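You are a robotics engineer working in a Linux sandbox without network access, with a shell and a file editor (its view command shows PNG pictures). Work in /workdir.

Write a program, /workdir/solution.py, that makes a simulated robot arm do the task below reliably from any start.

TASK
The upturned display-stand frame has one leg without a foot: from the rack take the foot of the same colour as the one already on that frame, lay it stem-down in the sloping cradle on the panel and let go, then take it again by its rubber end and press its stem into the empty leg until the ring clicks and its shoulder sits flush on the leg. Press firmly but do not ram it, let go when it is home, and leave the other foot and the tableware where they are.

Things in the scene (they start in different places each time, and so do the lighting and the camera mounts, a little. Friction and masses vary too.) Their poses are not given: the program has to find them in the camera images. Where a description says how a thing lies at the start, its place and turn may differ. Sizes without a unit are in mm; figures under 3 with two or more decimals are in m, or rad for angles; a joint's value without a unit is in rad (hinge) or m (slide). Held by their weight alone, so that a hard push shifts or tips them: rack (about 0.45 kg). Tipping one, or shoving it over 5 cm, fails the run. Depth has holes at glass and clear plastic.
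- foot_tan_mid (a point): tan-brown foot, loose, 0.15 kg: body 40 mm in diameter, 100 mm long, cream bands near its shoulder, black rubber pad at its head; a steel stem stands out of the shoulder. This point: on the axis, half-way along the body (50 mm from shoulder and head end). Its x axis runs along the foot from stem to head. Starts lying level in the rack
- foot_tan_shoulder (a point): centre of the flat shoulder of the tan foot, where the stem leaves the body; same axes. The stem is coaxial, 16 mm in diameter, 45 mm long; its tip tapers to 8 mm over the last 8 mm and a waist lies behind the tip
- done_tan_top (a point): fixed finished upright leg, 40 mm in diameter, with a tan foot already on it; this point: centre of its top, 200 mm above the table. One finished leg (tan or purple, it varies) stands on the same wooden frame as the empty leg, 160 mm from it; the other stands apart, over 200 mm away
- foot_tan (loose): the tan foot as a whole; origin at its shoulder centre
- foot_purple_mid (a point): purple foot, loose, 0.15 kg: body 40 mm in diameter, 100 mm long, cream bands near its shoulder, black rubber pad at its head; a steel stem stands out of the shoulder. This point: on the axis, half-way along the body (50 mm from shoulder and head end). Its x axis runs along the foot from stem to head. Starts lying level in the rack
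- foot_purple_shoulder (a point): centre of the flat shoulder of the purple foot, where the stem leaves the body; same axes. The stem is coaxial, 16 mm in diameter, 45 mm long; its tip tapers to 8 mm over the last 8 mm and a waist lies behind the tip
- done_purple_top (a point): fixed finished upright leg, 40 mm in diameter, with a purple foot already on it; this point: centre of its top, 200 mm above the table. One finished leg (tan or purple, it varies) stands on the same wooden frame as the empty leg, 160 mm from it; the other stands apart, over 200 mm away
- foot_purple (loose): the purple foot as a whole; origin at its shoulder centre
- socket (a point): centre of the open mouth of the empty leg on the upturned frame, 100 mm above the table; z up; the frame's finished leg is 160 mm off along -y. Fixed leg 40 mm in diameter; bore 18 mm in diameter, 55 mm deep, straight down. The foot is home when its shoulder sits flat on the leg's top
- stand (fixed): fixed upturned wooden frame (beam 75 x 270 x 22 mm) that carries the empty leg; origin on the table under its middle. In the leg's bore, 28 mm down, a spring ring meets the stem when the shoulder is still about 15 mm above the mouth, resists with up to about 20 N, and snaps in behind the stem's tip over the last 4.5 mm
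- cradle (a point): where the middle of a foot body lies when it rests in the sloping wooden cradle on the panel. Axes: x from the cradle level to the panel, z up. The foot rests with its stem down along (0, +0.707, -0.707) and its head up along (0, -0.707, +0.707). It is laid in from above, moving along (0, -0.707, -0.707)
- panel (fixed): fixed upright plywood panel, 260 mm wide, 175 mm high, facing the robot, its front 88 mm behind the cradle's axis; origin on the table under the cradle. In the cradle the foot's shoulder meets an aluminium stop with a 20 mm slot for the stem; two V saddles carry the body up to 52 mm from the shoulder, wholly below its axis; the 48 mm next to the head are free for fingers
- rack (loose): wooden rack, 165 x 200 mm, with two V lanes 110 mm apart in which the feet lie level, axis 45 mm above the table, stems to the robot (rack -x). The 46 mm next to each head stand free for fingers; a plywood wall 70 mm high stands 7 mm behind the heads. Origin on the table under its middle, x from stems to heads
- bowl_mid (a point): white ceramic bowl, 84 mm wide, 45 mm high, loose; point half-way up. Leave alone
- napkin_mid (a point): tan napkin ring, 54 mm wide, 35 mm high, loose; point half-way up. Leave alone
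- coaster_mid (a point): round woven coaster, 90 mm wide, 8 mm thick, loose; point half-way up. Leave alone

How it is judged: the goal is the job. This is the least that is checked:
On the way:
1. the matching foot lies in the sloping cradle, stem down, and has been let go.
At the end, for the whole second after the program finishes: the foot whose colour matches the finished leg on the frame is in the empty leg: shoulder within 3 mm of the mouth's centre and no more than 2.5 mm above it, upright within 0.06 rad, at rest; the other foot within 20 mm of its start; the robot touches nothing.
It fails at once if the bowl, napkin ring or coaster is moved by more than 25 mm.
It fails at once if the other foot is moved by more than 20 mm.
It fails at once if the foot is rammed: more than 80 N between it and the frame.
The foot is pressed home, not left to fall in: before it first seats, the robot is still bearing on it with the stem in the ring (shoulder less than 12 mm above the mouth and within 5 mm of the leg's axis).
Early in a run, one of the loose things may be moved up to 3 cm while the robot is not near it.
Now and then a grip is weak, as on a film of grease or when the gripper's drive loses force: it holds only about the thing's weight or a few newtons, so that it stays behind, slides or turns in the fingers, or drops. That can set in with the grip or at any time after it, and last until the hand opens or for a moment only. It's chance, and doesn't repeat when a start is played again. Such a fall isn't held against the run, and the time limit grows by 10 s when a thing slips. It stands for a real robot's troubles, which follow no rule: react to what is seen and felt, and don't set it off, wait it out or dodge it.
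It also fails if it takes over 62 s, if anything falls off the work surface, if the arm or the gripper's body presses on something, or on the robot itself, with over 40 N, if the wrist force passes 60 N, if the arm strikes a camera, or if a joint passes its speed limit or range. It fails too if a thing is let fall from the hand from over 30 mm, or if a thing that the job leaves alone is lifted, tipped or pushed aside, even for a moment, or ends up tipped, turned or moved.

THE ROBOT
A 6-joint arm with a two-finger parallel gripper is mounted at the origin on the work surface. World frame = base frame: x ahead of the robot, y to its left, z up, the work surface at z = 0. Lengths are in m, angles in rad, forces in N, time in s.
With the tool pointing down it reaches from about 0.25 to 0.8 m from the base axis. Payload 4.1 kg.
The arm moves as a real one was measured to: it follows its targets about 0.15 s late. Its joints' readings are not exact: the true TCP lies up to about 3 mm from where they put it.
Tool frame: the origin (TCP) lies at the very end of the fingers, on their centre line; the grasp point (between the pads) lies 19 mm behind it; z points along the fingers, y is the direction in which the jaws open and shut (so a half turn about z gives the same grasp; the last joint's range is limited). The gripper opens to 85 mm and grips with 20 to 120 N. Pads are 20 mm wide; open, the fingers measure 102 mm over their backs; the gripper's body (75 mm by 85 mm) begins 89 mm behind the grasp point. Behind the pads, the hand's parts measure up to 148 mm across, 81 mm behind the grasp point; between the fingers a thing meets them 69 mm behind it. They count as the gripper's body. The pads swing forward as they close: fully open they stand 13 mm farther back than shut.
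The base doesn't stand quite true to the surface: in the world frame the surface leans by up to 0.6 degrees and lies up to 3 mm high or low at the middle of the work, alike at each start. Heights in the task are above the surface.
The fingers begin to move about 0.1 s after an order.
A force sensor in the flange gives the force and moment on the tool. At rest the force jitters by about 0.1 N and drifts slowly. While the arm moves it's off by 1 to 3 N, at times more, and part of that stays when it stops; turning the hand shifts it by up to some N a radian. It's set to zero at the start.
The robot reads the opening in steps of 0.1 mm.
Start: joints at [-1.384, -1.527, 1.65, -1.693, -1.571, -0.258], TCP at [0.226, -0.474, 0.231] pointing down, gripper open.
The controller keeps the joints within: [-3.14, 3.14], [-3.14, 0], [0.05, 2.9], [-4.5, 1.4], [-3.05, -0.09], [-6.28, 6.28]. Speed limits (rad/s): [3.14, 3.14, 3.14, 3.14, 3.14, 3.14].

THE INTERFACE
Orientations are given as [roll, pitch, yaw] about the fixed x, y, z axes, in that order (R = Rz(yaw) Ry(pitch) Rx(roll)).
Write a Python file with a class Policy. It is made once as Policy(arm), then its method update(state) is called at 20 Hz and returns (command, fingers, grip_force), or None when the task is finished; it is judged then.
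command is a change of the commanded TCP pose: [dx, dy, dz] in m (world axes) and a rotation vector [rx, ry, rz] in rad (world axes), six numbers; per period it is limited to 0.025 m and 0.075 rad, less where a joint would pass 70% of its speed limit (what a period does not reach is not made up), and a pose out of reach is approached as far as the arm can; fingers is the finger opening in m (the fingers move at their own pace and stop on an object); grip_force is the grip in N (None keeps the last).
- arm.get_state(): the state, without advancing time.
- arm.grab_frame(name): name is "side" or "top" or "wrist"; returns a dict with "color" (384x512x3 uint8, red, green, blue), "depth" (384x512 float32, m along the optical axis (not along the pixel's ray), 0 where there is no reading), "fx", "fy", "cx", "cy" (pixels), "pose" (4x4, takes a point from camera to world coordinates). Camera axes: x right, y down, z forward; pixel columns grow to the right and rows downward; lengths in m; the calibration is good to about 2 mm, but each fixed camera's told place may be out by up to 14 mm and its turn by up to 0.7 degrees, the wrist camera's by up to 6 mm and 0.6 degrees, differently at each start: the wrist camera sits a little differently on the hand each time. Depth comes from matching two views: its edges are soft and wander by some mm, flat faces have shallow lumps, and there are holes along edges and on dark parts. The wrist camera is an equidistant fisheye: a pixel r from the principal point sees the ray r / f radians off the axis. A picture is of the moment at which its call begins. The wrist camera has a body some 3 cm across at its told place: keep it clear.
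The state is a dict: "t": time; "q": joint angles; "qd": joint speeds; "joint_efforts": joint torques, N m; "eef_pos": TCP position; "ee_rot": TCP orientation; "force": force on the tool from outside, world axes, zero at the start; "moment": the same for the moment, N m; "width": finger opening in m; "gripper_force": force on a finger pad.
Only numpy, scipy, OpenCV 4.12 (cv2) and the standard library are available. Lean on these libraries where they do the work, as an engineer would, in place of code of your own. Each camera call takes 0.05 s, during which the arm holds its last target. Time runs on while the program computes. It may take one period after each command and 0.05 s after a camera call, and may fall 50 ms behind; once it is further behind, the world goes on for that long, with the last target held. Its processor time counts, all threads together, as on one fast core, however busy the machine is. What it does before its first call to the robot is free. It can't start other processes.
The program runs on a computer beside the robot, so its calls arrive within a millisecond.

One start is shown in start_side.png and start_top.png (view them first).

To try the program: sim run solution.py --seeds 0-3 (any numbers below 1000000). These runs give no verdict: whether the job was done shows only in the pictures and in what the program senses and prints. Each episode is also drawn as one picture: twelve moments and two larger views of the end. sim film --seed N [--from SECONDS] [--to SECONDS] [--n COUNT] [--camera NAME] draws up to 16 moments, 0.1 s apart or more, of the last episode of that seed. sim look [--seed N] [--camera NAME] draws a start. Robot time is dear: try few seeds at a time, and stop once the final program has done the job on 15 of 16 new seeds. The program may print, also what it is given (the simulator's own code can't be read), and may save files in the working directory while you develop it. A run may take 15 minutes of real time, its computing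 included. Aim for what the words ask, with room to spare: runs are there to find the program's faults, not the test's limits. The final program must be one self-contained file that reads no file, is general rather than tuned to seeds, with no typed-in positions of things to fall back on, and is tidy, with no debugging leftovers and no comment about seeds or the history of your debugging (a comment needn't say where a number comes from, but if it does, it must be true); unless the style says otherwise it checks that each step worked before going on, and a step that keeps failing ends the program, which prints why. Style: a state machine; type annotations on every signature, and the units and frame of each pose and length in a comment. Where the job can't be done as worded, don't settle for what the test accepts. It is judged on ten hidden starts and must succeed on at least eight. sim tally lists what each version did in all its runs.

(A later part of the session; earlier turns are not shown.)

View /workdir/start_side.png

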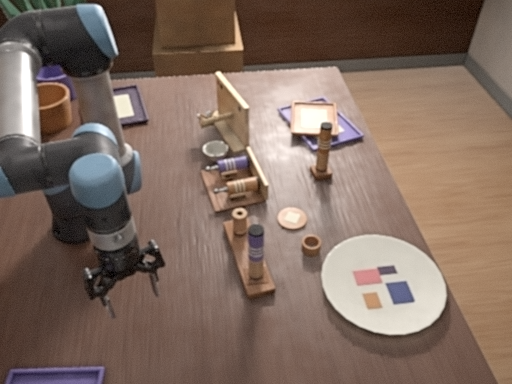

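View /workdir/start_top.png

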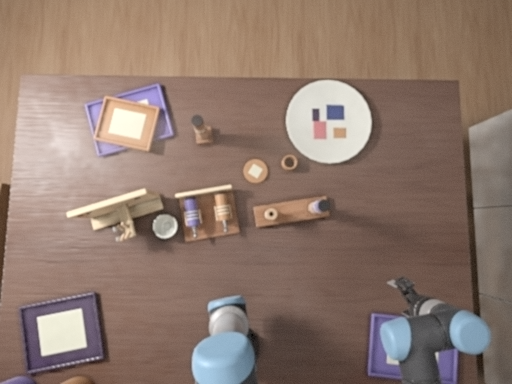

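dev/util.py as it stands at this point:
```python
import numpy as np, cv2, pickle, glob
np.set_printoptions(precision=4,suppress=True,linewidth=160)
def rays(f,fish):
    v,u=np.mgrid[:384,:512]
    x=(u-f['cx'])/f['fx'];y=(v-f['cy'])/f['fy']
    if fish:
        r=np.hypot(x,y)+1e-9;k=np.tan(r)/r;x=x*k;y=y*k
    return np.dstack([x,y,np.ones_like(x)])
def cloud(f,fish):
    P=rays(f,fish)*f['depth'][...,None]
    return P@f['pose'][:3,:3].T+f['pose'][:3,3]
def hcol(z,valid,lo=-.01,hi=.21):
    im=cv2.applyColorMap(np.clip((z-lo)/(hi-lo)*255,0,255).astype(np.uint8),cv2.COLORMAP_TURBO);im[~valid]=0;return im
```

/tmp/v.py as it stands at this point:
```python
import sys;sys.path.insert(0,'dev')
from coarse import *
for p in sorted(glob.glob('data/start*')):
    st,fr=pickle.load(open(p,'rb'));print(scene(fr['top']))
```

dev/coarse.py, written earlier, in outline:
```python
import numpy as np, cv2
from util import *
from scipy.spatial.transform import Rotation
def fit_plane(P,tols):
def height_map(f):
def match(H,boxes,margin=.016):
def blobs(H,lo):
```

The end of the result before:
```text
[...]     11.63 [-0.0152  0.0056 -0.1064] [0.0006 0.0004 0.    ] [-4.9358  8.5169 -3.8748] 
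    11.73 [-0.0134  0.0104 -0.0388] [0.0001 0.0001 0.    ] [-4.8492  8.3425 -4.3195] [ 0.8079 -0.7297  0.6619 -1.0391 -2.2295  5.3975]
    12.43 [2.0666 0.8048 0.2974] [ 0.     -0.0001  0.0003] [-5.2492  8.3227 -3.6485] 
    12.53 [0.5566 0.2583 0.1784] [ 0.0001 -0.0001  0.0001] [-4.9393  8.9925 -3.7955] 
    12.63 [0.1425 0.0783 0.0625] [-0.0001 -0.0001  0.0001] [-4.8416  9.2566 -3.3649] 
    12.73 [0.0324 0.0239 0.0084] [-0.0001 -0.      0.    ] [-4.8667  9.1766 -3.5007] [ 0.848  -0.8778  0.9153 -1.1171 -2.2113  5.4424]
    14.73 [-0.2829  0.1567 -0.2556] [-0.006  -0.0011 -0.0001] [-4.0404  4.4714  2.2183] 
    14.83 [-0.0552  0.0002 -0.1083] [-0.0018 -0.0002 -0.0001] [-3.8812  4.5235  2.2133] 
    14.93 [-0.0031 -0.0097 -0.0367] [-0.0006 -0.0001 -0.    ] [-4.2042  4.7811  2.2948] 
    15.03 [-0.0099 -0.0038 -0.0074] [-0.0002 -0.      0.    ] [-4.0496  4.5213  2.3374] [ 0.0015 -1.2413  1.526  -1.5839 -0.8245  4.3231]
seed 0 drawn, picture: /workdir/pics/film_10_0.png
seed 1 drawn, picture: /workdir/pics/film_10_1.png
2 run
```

```bash
cd /workdir; cat > /tmp/v.py <<'E'
import sys;sys.path.insert(0,'dev')
from util import *
S,fr,log=pickle.load(open(sorted(glob.glob('data/survey*'))[0],'rb'))
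def pair(n):
    f=fr[n][1];P=cloud(f,1)
    return cv2.resize(np.hstack([f['color'][...,::-1],hcol(P[...,2],f['depth']>0)]),None,fx=1.5,fy=1.5,interpolation=cv2.INTER_CUBIC)
cv2.imwrite('/tmp/a.png',np.vstack([pair(n) for n in('sock','sock2','rack')]))
cv2.imwrite('/tmp/b.png',np.vstack([pair(n) for n in('cr0','cr1','cr3')]))
E
python3 /tmp/v.py
```

View /tmp/a.png

View /tmp/b.png

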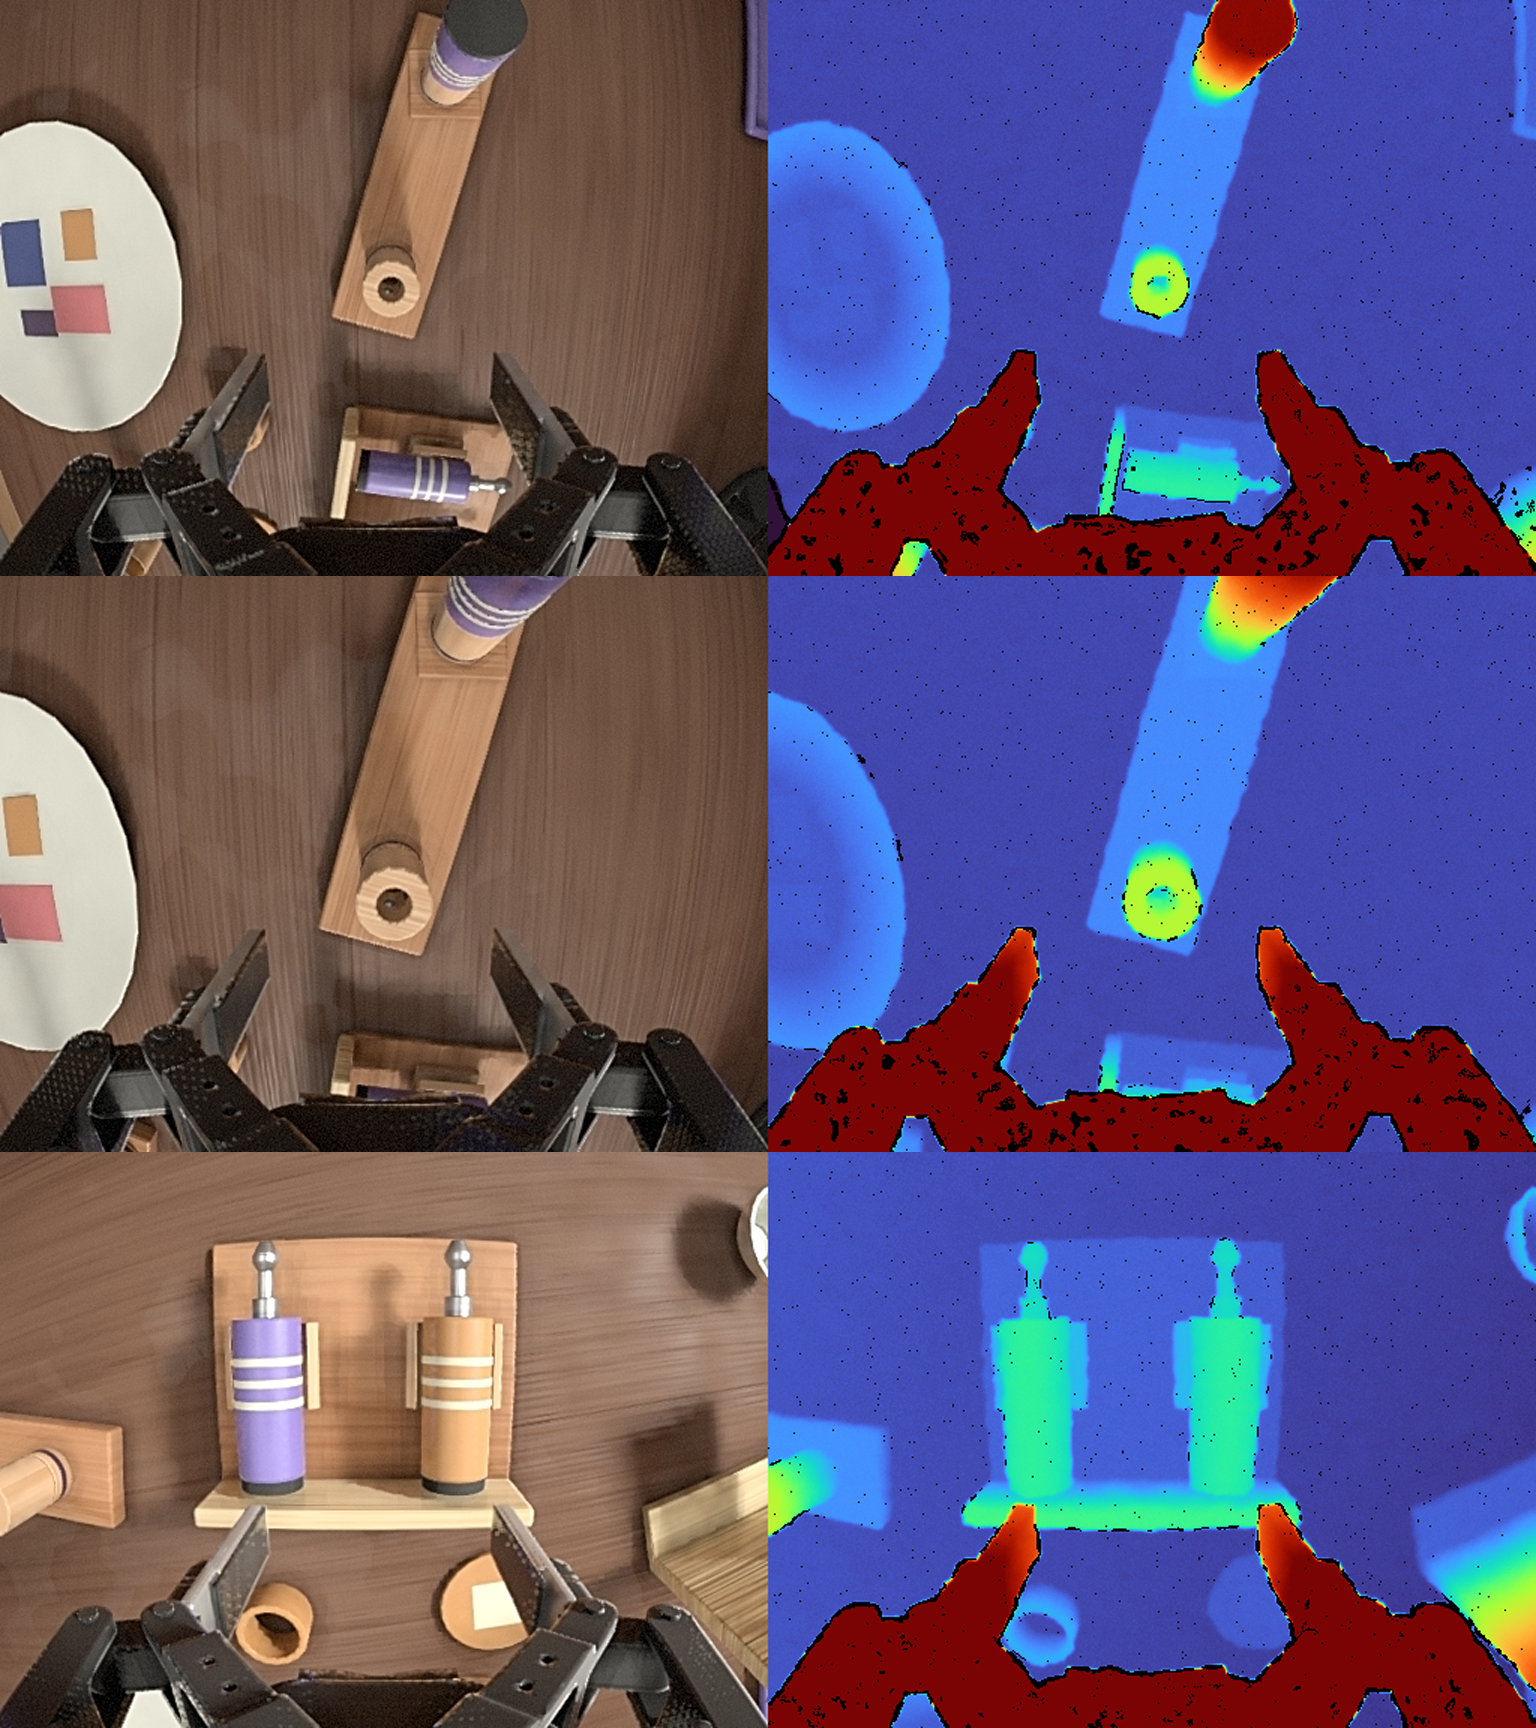

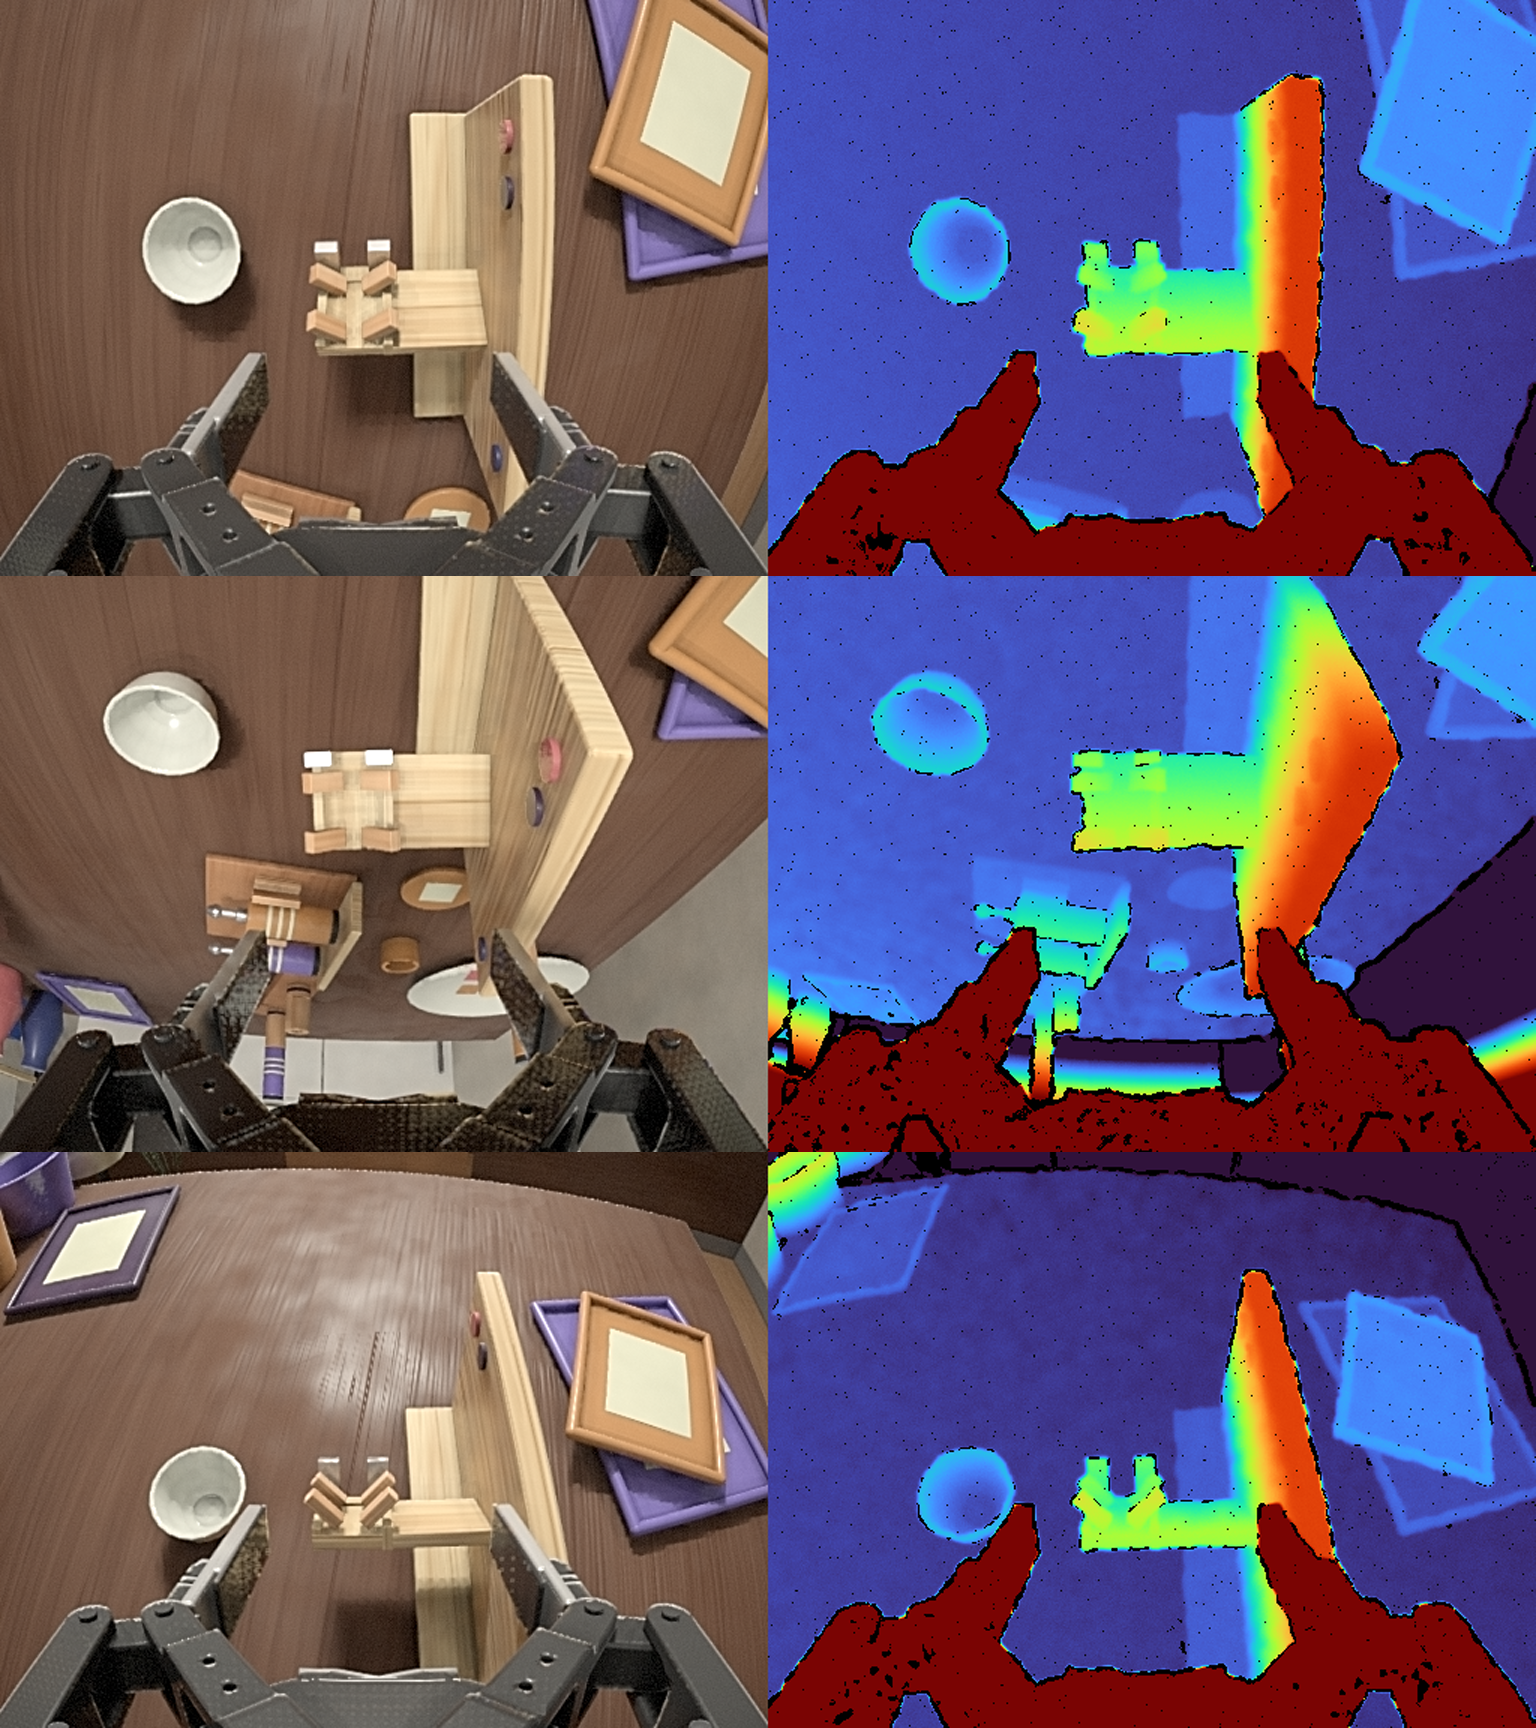

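```bash
cd /workdir; cat >> dev/util.py <<'E'
from scipy.spatial.transform import Rotation
def tool(st):
    T=np.eye(4);T[:3,:3]=Rotation.from_euler('xyz',st['ee_rot']).as_matrix();T[:3,3]=st['eef_pos'];return T
def tcloud(st,f):
    g=dict(f);g['pose']=np.linalg.inv(tool(st))@f['pose'];return cloud(g,1)
def mode(v,w=.0007):
    h,e=np.histogram(v,np.arange(v.min()-.002,v.max()+.002,.0002));h=np.convolve(h,np.ones(5),'same');m=e[h.argmax()]
    for _ in range(4): m=v[abs(v-m)<w].mean()
    return m
def fingers(st,f):
    P=tcloud(st,f)[f['depth']>0]
    Q=P[(P[:,2]<-.025)&(P[:,2]>-.062)&(abs(P[:,1])<.06)&(abs(P[:,0])<.025)]
    yl,yr=mode(Q[Q[:,1]<0,1]),mode(Q[Q[:,1]>0,1]);x=mode(Q[:,0]);y=(yl+yr)/2
    P=P-[x,y,0];a=abs(P[:,1])-(yr-yl)/2
    L=P[(a>.0008)&(a<.0025)&(P[:,0]<-.003)&(P[:,0]>-.016)&(P[:,2]<-.064)&(P[:,2]>-.086)]
    return np.array([x,y,np.median(L[:,2]),yr-yl]),P
E
cat > /tmp/v.py <<'E'
import sys;sys.path.insert(0,'dev')
from util import *
A=[];C=[]
for p in sorted(glob.glob('data/start*')):
    st,fr=pickle.load(open(p,'rb'));o,P=fingers(st,fr['wrist']);print(o*1000);A.append(o);C.append(P-[0,0,o[2]])
print(np.mean(A,0)*1000)
for p in sorted(glob.glob('data/survey*')):
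    S,fr,log=pickle.load(open(p,'rb'))
    for n,(st,f) in fr.items():
        o,_=fingers(st,f);W=cloud(f,1)[f['depth']>0];W=W[abs(W[:,2])<.02]
        from coarse import fit_plane
        c=fit_plane(W,(.01,.005,.003,.002));print(n,o*1000,c[:2],1000*(c@[*st['eef_pos'][:2],1]))
im=np.full((1000,1800,3),255,np.uint8)
for k in range(-100,101,10):
    cv2.line(im,(640+k*8,0),(640+k*8,1000),(220,220,220));cv2.line(im,(0,600-k*8),(1800,600-k*8),(220,220,220))
for P,col in zip(C[:4],[(255,0,0),(0,0,255),(0,160,0),(0,0,0)]):
    Q=P[(P[:,2]<.075)&(P[:,2]>-.05)&(abs(P[:,1])<.079)]*1000
    im[(600-Q[:,2]*8).astype(int),(640+Q[:,1]*8).astype(int)]=col
    Q=Q[abs(Q[:,0])<30];im[(600-Q[:,2]*8).astype(int),(1520+Q[:,0]*8).astype(int)]=col
cv2.imwrite('/tmp/a.png',im)
E
python3 /tmp/v.py
```

View /tmp/a.png

```text
[  7.1732  -3.9582 -75.7881  85.1314]
[  5.2808   0.9284 -74.265   85.1142]
[  5.9856   1.8162 -76.3715  85.6219]
[  9.6026   0.1587 -76.9656  85.6668]
[ 13.7167   1.5561 -72.0838  85.7687]
[ 10.9015   0.1896 -70.4852  85.357 ]
[  8.77     1.896  -78.278   85.8603]
[  9.0409  -1.562  -75.9726  85.7712]
[  8.8089   0.1281 -75.0262  85.5364]
start [  5.993    1.8532 -76.1574  85.6164] [-0.004   0.0033] 7.827441121958529
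sock [  6.1519   1.828  -76.5949  85.2953] [-0.0005 -0.0014] 6.199296694187859
sock2 [  6.1213   1.799  -76.4728  85.4111] [-0.0004 -0.0014] 6.255435508681473
rack [  6.0238   1.8854 -76.043   85.1621] [-0.0059 -0.0127] 5.911586108523245
cr0 [  5.9689   1.81   -76.1375  85.2085] [-0.0123 -0.0076] 5.62010560598083
cr1 [  5.9702   1.8178 -76.4005  85.2594] [-0.0139 -0.0063] 8.706661217194364
cr2 [  5.9757   1.7803 -76.7093  85.375 ] [-0.0136 -0.0062] 9.032581639140227
cr3 [  6.1145   1.7666 -76.0701  85.1349] [-0.0068 -0.0064] 1.5021641181182064
start [  7.2667  -3.9129 -75.7797  85.1443] [-0.0098  0.0012] 9.08818829844297
sock [  7.1962  -3.9618 -75.4325  84.8418] [-0.0064 -0.0009] 7.575820890349974
sock2 [  7.2077  -3.9281 -75.6936  84.728 ] [-0.0064 -0.0009] 7.20207953695652
rack [  7.0957  -3.9812 -75.6876  84.9584] [-0.0036 -0.0064] 6.708467048391223
cr0 [  7.2838  -3.9572 -75.5199  84.8825] [-0.0046 -0.0066] 7.057010637940716
cr1 [  7.1342  -4.0123 -75.6228  84.8125] [-0.008  -0.0064] 9.256911709927644
cr2 [  7.2581  -3.9353 -75.6557  84.6184] [-0.0082 -0.0059] 9.504934458403273
cr3 [  7.1961  -4.0182 -75.58    84.7031] [-0.0008 -0.0058] 3.5207103024949564
```

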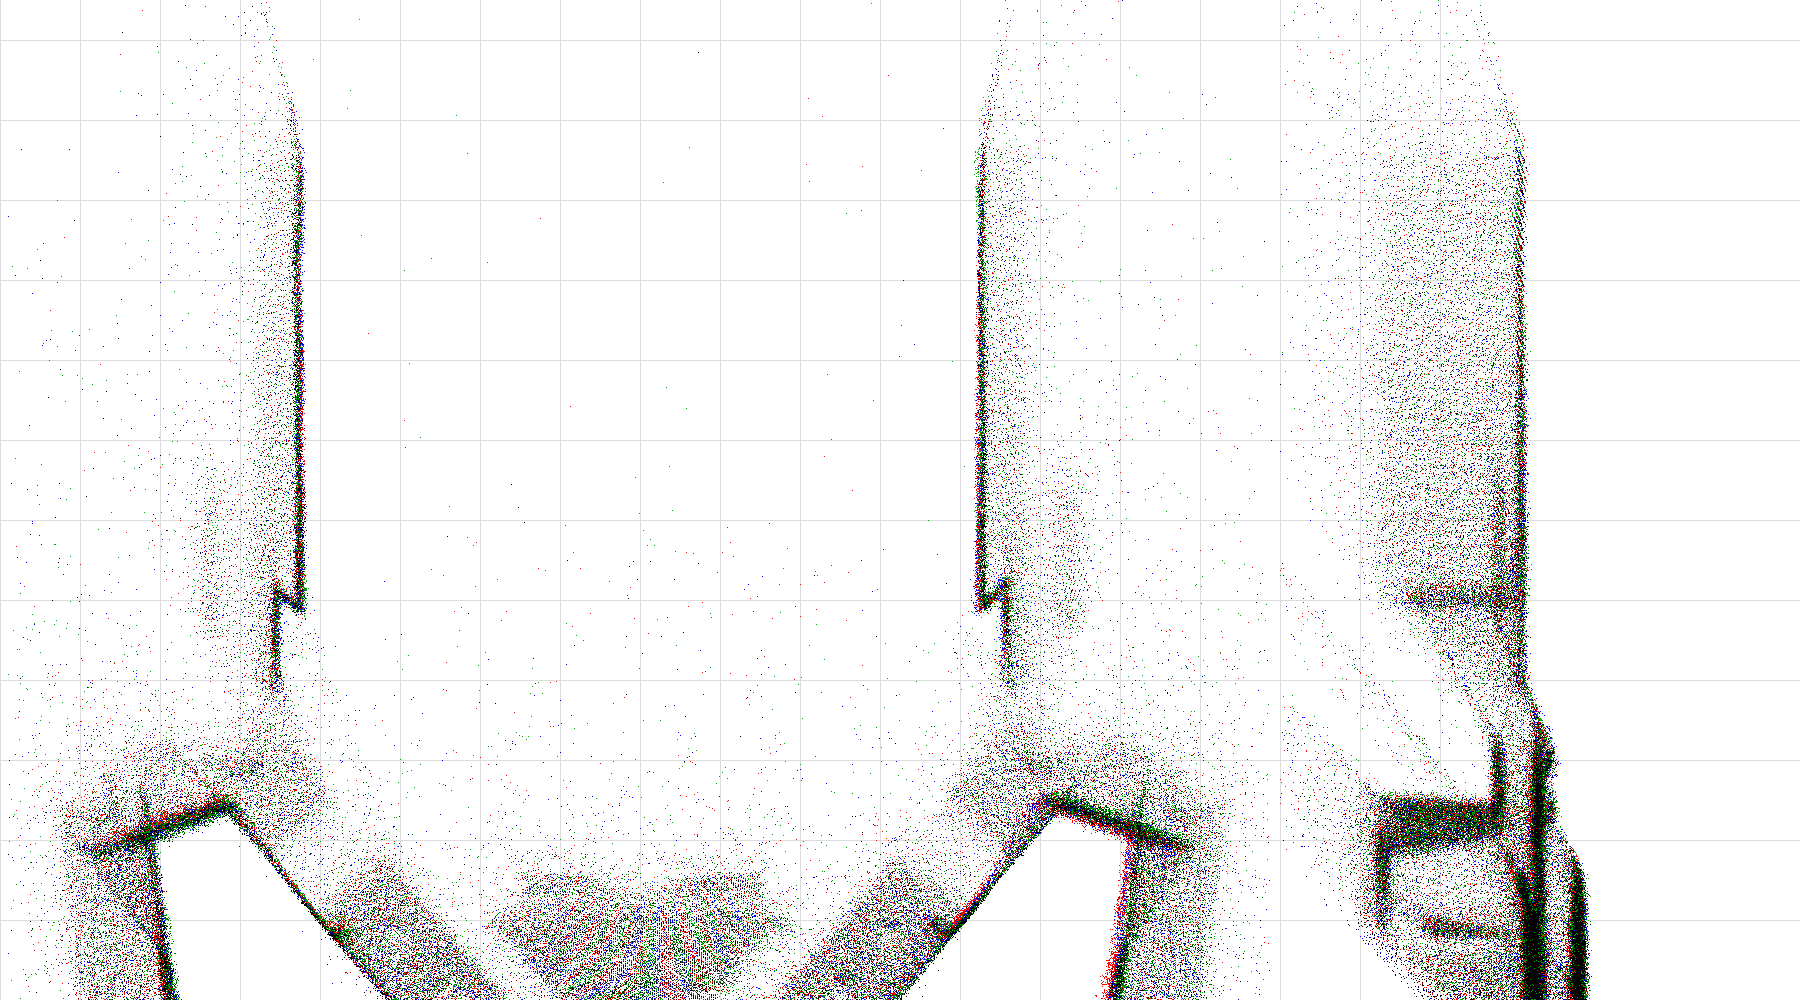

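```bash
cd /workdir; cat > /tmp/v.py <<'E'
import sys;sys.path.insert(0,'dev')
from coarse import *
def proj(f,Pc):
    th=np.arctan2(np.hypot(Pc[:,0],Pc[:,1]),Pc[:,2]);r=np.hypot(Pc[:,0],Pc[:,1])
    return np.c_[f['cx']+f['fx']*th*Pc[:,0]/r,f['cy']+f['fy']*th*Pc[:,1]/r]
ims=[]
for p in sorted(glob.glob('data/start*'))[:4]:
    st,fr=pickle.load(open(p,'rb'));f=fr['wrist'];o,_=fingers(st,f)
    C=np.linalg.inv(np.linalg.inv(tool(st))@f['pose'])
    im=cv2.resize(f['color'][...,::-1],None,fx=8,fy=8,interpolation=cv2.INTER_CUBIC)
    for L in(.056,.058,.06,.062,.064):
        P=np.array([[o[0]+dx,o[1]+s*o[3]/2,o[2]+L] for s in(-1,1) for dx in(0,-.02)])
        for u in proj(f,P@C[:3,:3].T+C[:3,3]): cv2.circle(im,tuple(((u+.5)*8).astype(int).tolist()),2,(0,255,0) if L!=.06 else (0,0,255),-1)
    ims.append(np.hstack([im[1750:2300,1200:1600],im[1750:2300,2500:2900]]))
cv2.imwrite('/tmp/b.png',np.vstack([np.hstack(ims[:2]),np.hstack(ims[2:])]))
rows=[]
for p in sorted(glob.glob('data/survey*')):
    S,fr,log=pickle.load(open(p,'rb'))
    im=np.full((800,1900,3),255,np.uint8)
    for k in range(0,1900,50): cv2.line(im,(k,0),(k,800),(225,225,225));cv2.line(im,(0,k),(1900,k),(225,225,225))
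    for n,col in zip(('cr0','cr1','cr3'),[(255,0,0),(0,0,255),(0,160,0)]):
        st,f=fr[n];o,_=fingers(st,f);P=tcloud(st,f)[f['depth']>0]-(o[:3]-[.01,0,-.073]);T=tool(st);W=P@T[:3,:3].T+T[:3,3]
        c=fit_plane(W[abs(W[:,2])<.02],(.01,.005,.003,.002));h0=c@[*S['cradle'],1]
        Q=Rotation.from_euler('z',-S['pyaw']).apply(W-[*S['cradle'],h0])
        F=Q[(abs(Q[:,0]-.088)<.02)&(Q[:,2]>.03)&(Q[:,2]<.16)&(abs(Q[:,1])<.12)]
        k=fit_plane(F[:,[1,2,0]],(.01,.004,.002,.001))
        Q=Rotation.from_euler('z',np.arctan(k[0])).apply(Q-[k[2]+k[1]*.1-.088,0,0])
        E=Q[(abs(Q[:,0]-.094)<.01)&(Q[:,2]>.165)&(Q[:,2]<.18)]
        print(n,h0,k,np.percentile(E[:,1],[.1,99.9]),np.percentile(E[:,2],80))
        Q=Q[(Q[:,0]>-.04)&(Q[:,0]<.085)&(abs(Q[:,1])<.07)&(Q[:,2]>.04)&(Q[:,2]<.16)]-[0,0,.1]
        x=Q[:,0]*1000;a=(-Q[:,1]+Q[:,2])*707.1;u=(Q[:,1]+Q[:,2])*707.1
        def pl(X,Y,m): 
            X=X[m].astype(int);Y=Y[m].astype(int);g=(X>=0)&(X<1900)&(Y>=0)&(Y<800);im[Y[g],X[g]]=col
        pl(200+x*5,150-u*5,x<99);pl(1000+a*5,150-u*5,abs(x)<30);pl(1000+a*5,600-u*5,x>35);pl(1600+x*5,400-a*5,(x<40)&(u>-12))
    rows.append(im)
cv2.imwrite('/tmp/a.png',np.vstack(rows))
E
python3 /tmp/v.py
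```

View /tmp/a.png

View /tmp/b.png

```text
cr0 0.0024814923903622964 [-0.0207  0.0118  0.0681] [-0.1221  0.1228] 0.17428824555695346
cr1 0.003633320857267598 [-0.0152  0.0112  0.0687] [-0.131   0.1254] 0.1739465125248841
cr3 0.001714884226920046 [-0.0309  0.0082  0.0677] [-0.0804  0.1248] 0.17487234263022466
cr0 0.004575208030721717 [-0.0163  0.002   0.0863] [-0.0531  0.1043] 0.1738795940609678
cr1 0.005601440133678356 [-0.0144  0.0097  0.086 ] [-0.4902  0.1066] 0.1733581271638575
cr3 0.003336936616340345 [-0.0186 -0.0018  0.0864] [-0.1526  0.1045] 0.1743838478353496
```

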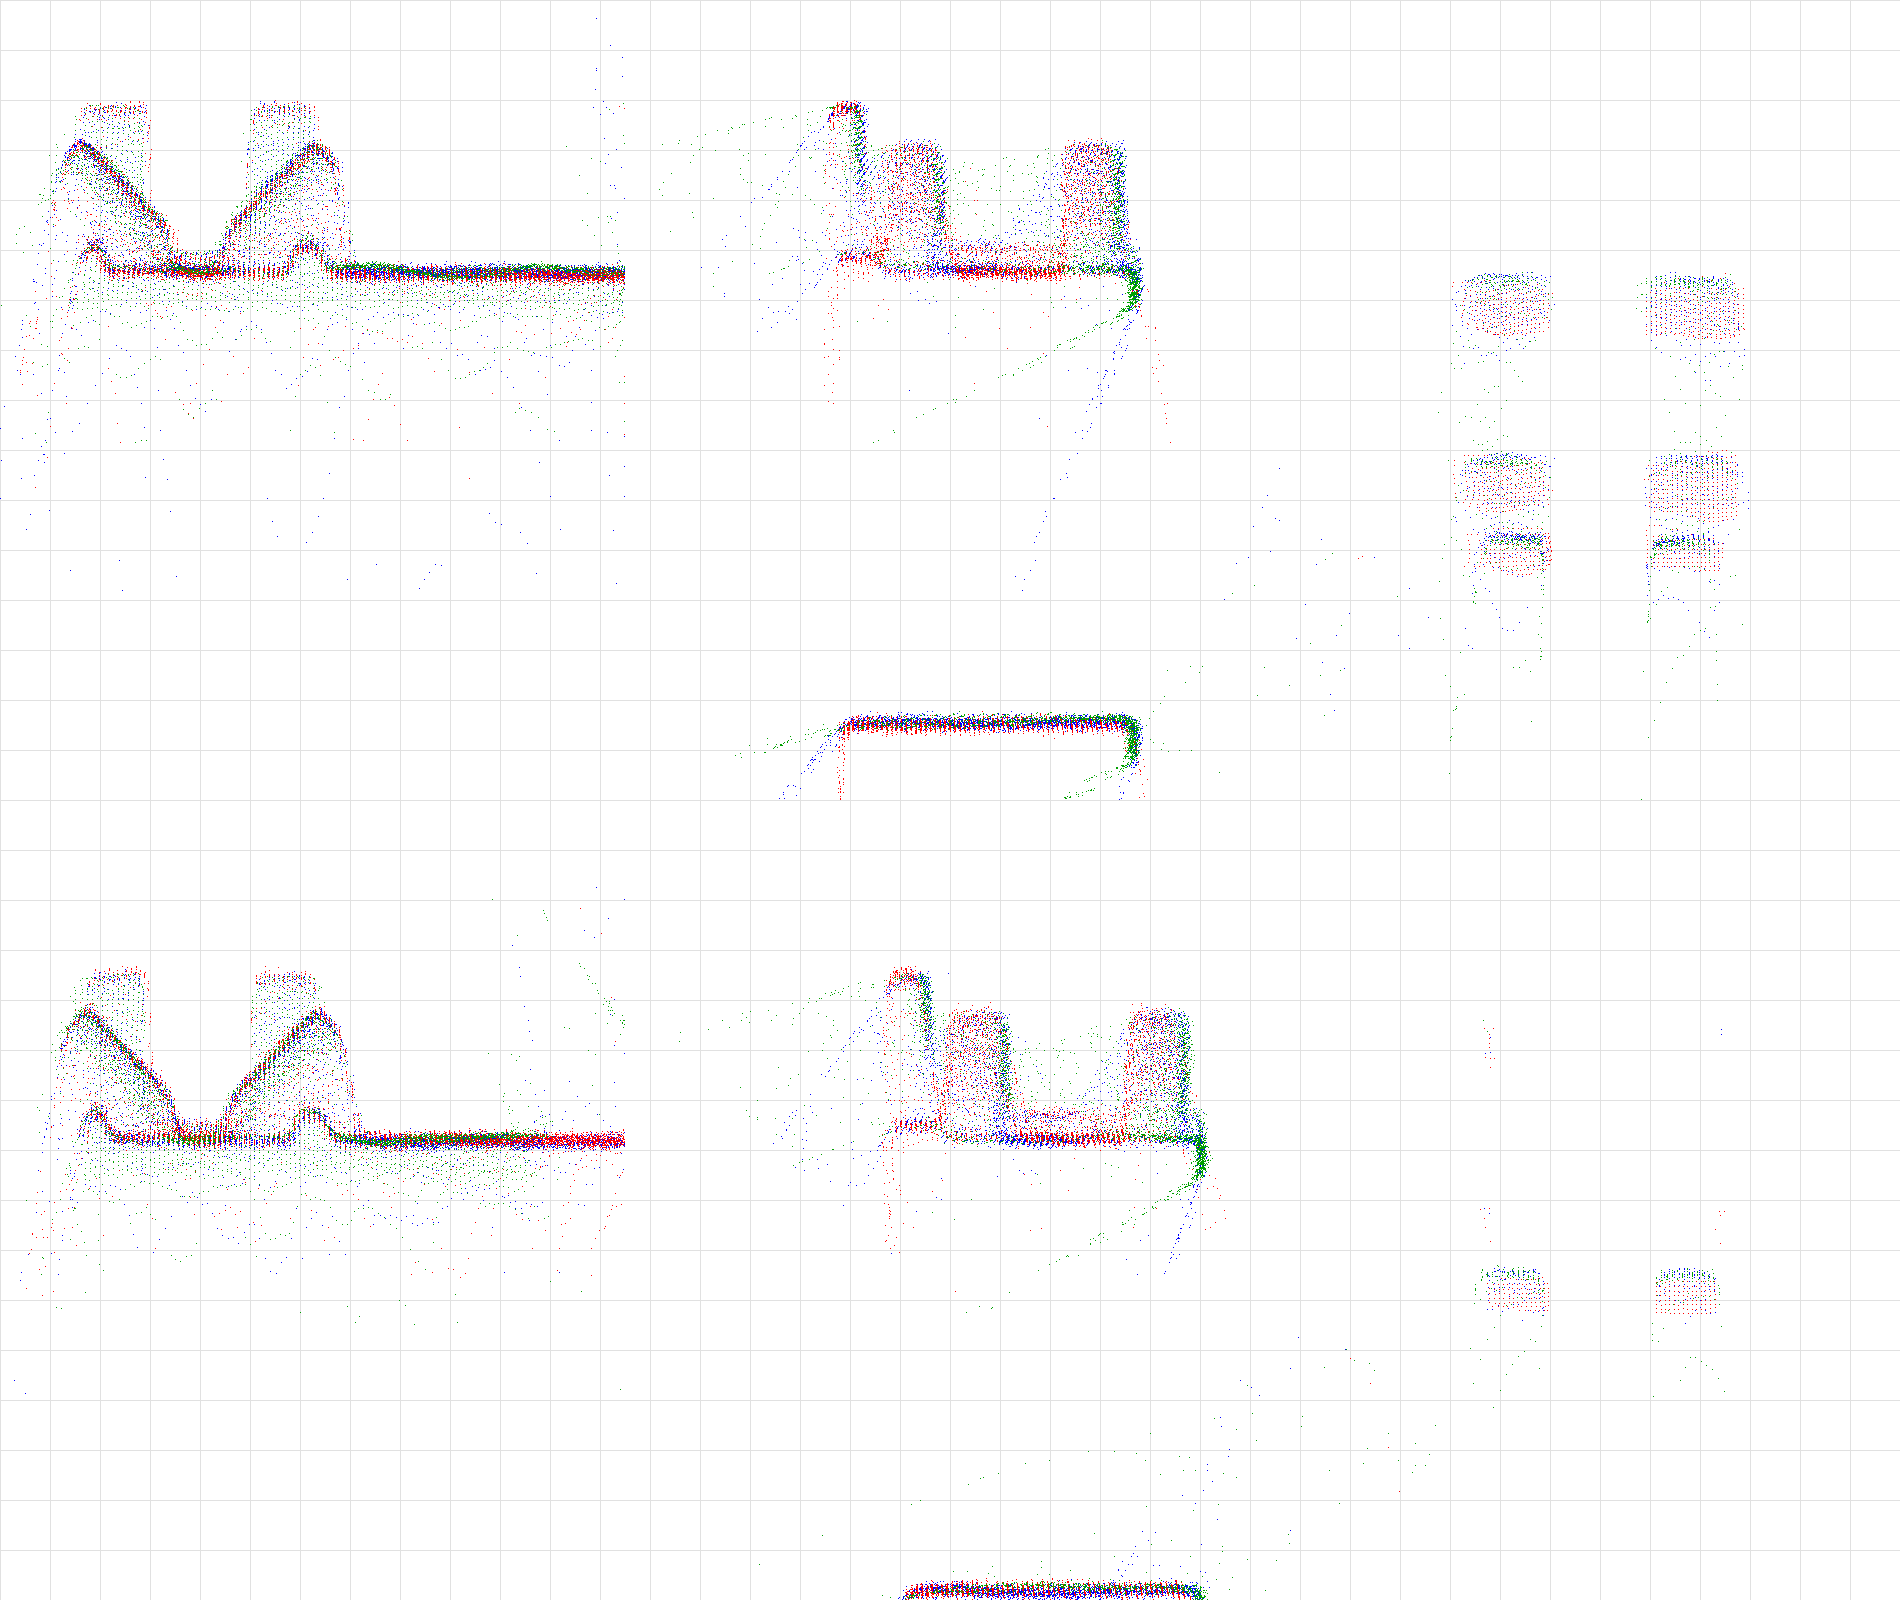

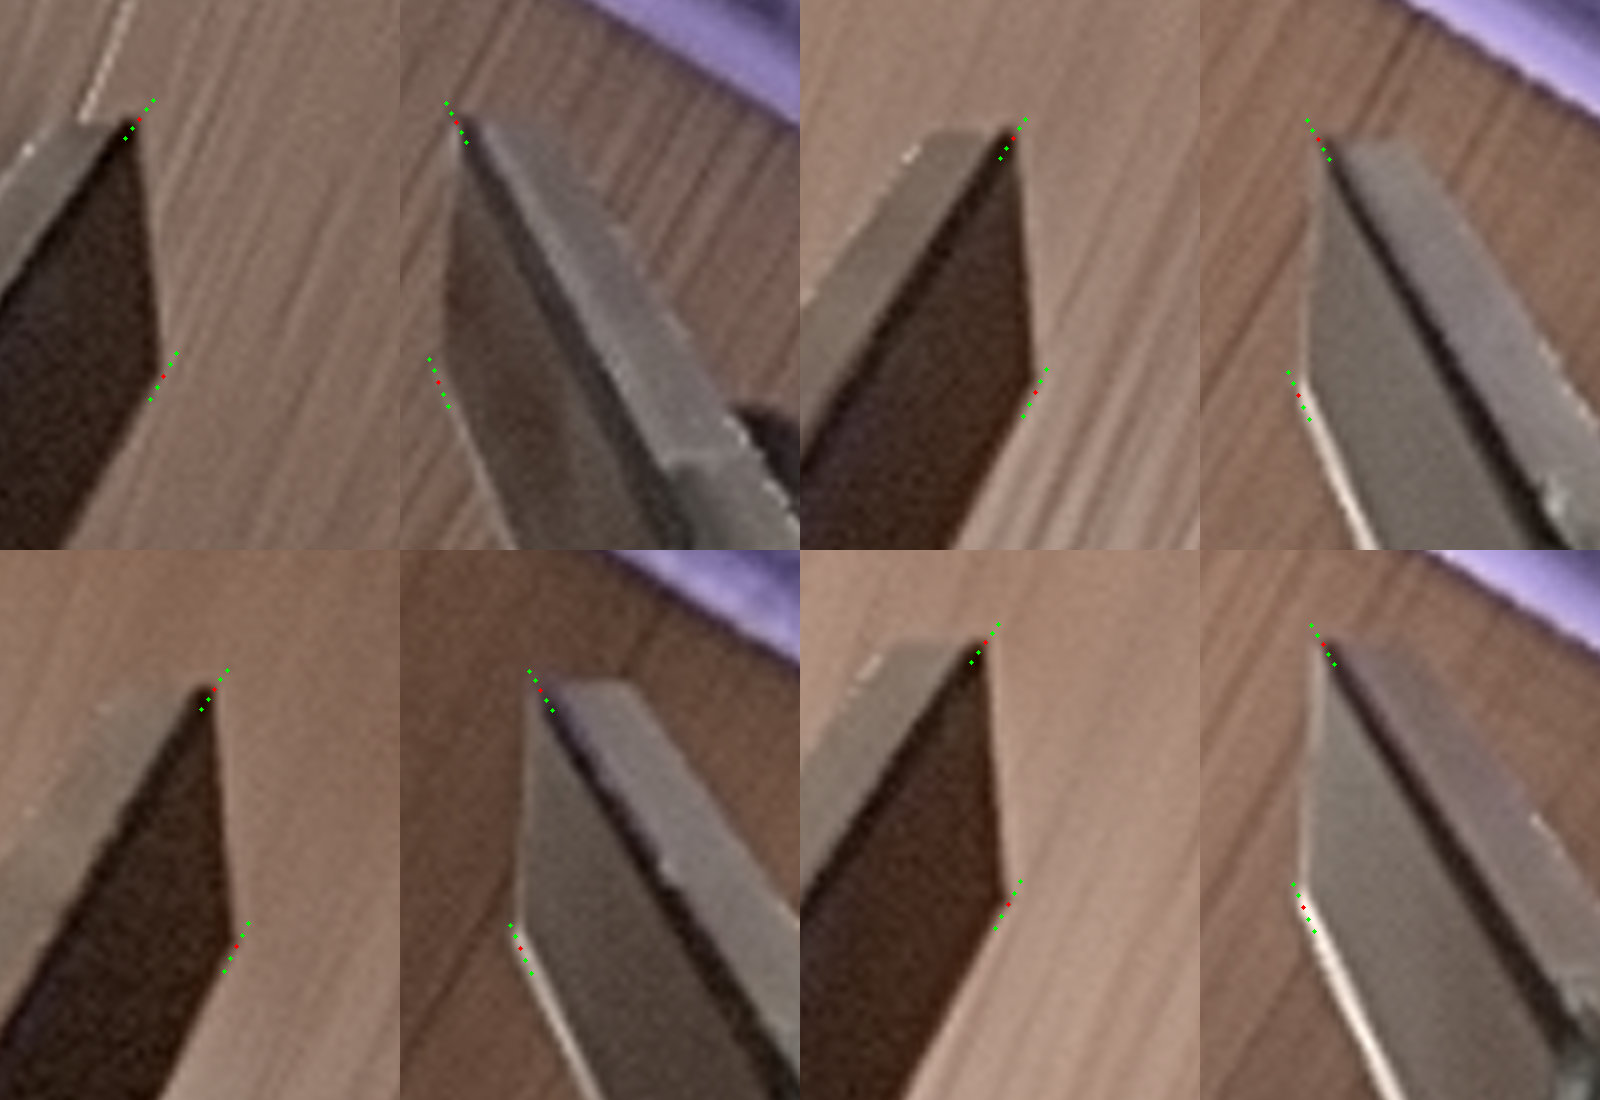

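```bash
cd /workdir; cat > /tmp/v.py <<'E'
import sys;sys.path.insert(0,'dev')
from coarse import *
from scipy.optimize import least_squares
ims=[]
for p in sorted(glob.glob('data/survey*')):
    S,fr,log=pickle.load(open(p,'rb'));st,f=fr['rack'];o,_=fingers(st,f)
    P=tcloud(st,f)-(o[:3]-[.01,0,-.0735]);T=tool(st);W=P@T[:3,:3].T+T[:3,3]
    _,r,ry=S['rack'];Q=(W-[*r,0])@Rotation.from_euler('z',ry).as_matrix()
    for sg in(-1,1):
        m=(f['depth']>0)&(Q[...,2]>.052)&(Q[...,2]<.08)&(abs(Q[...,1]-sg*.055)<.04)&(Q[...,0]>-.01)&(Q[...,0]<.04)
        def res(x,q): return np.hypot(q[...,1]-x[0]-x[1]*q[...,0],q[...,2]-x[2]-x[3]*q[...,0])-x[4]
        x=least_squares(res,[Q[m][:,1].mean(),0,.048,0,.02],args=(Q[m],),loss='cauchy',f_scale=.0005).x;print(x*[1e3,1,1e3,1,1e3],np.std(res(x,Q[m])))
        m=(abs(res(x,Q))<.002)&(Q[...,2]>x[2]+.012)&(abs(Q[...,0])<.1)
        s=Q[m][:,0]*1000;c=f['color'][m];im=np.full((260,1600,3),255,np.uint8);s=s-np.percentile(s,.1);print(np.percentile(s,[0,99.9]))
        for k in range(0,1600,60): cv2.line(im,(k,0),(k,260),(200,200,200))
        for ch in range(3): im[255-c[:,ch],np.clip(60+s*12,0,1599).astype(int)]=np.eye(3)[2-ch]*255
        ims.append(im)
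cv2.imwrite('/tmp/a.png',np.vstack(ims))
E
python3 /tmp/v.py
```

View /tmp/a.png

```text
[-60.1145   0.0025  49.9058  -0.0093  19.6934] 0.000648283662912693
[ -0.1855 106.8573]
[49.9261 -0.0052 48.3959 -0.0107 19.6942] 0.0006228215071371293
[ -0.3061 119.8147]
[-72.4983  -0.0307  50.3434  -0.0071  19.6511] 0.000630757184605432
[ -0.3314 106.1852]
[36.9208 -0.0413 49.8794 -0.0011 19.4282] 0.0006348329734355263
[ -0.0834 119.373 ]
```

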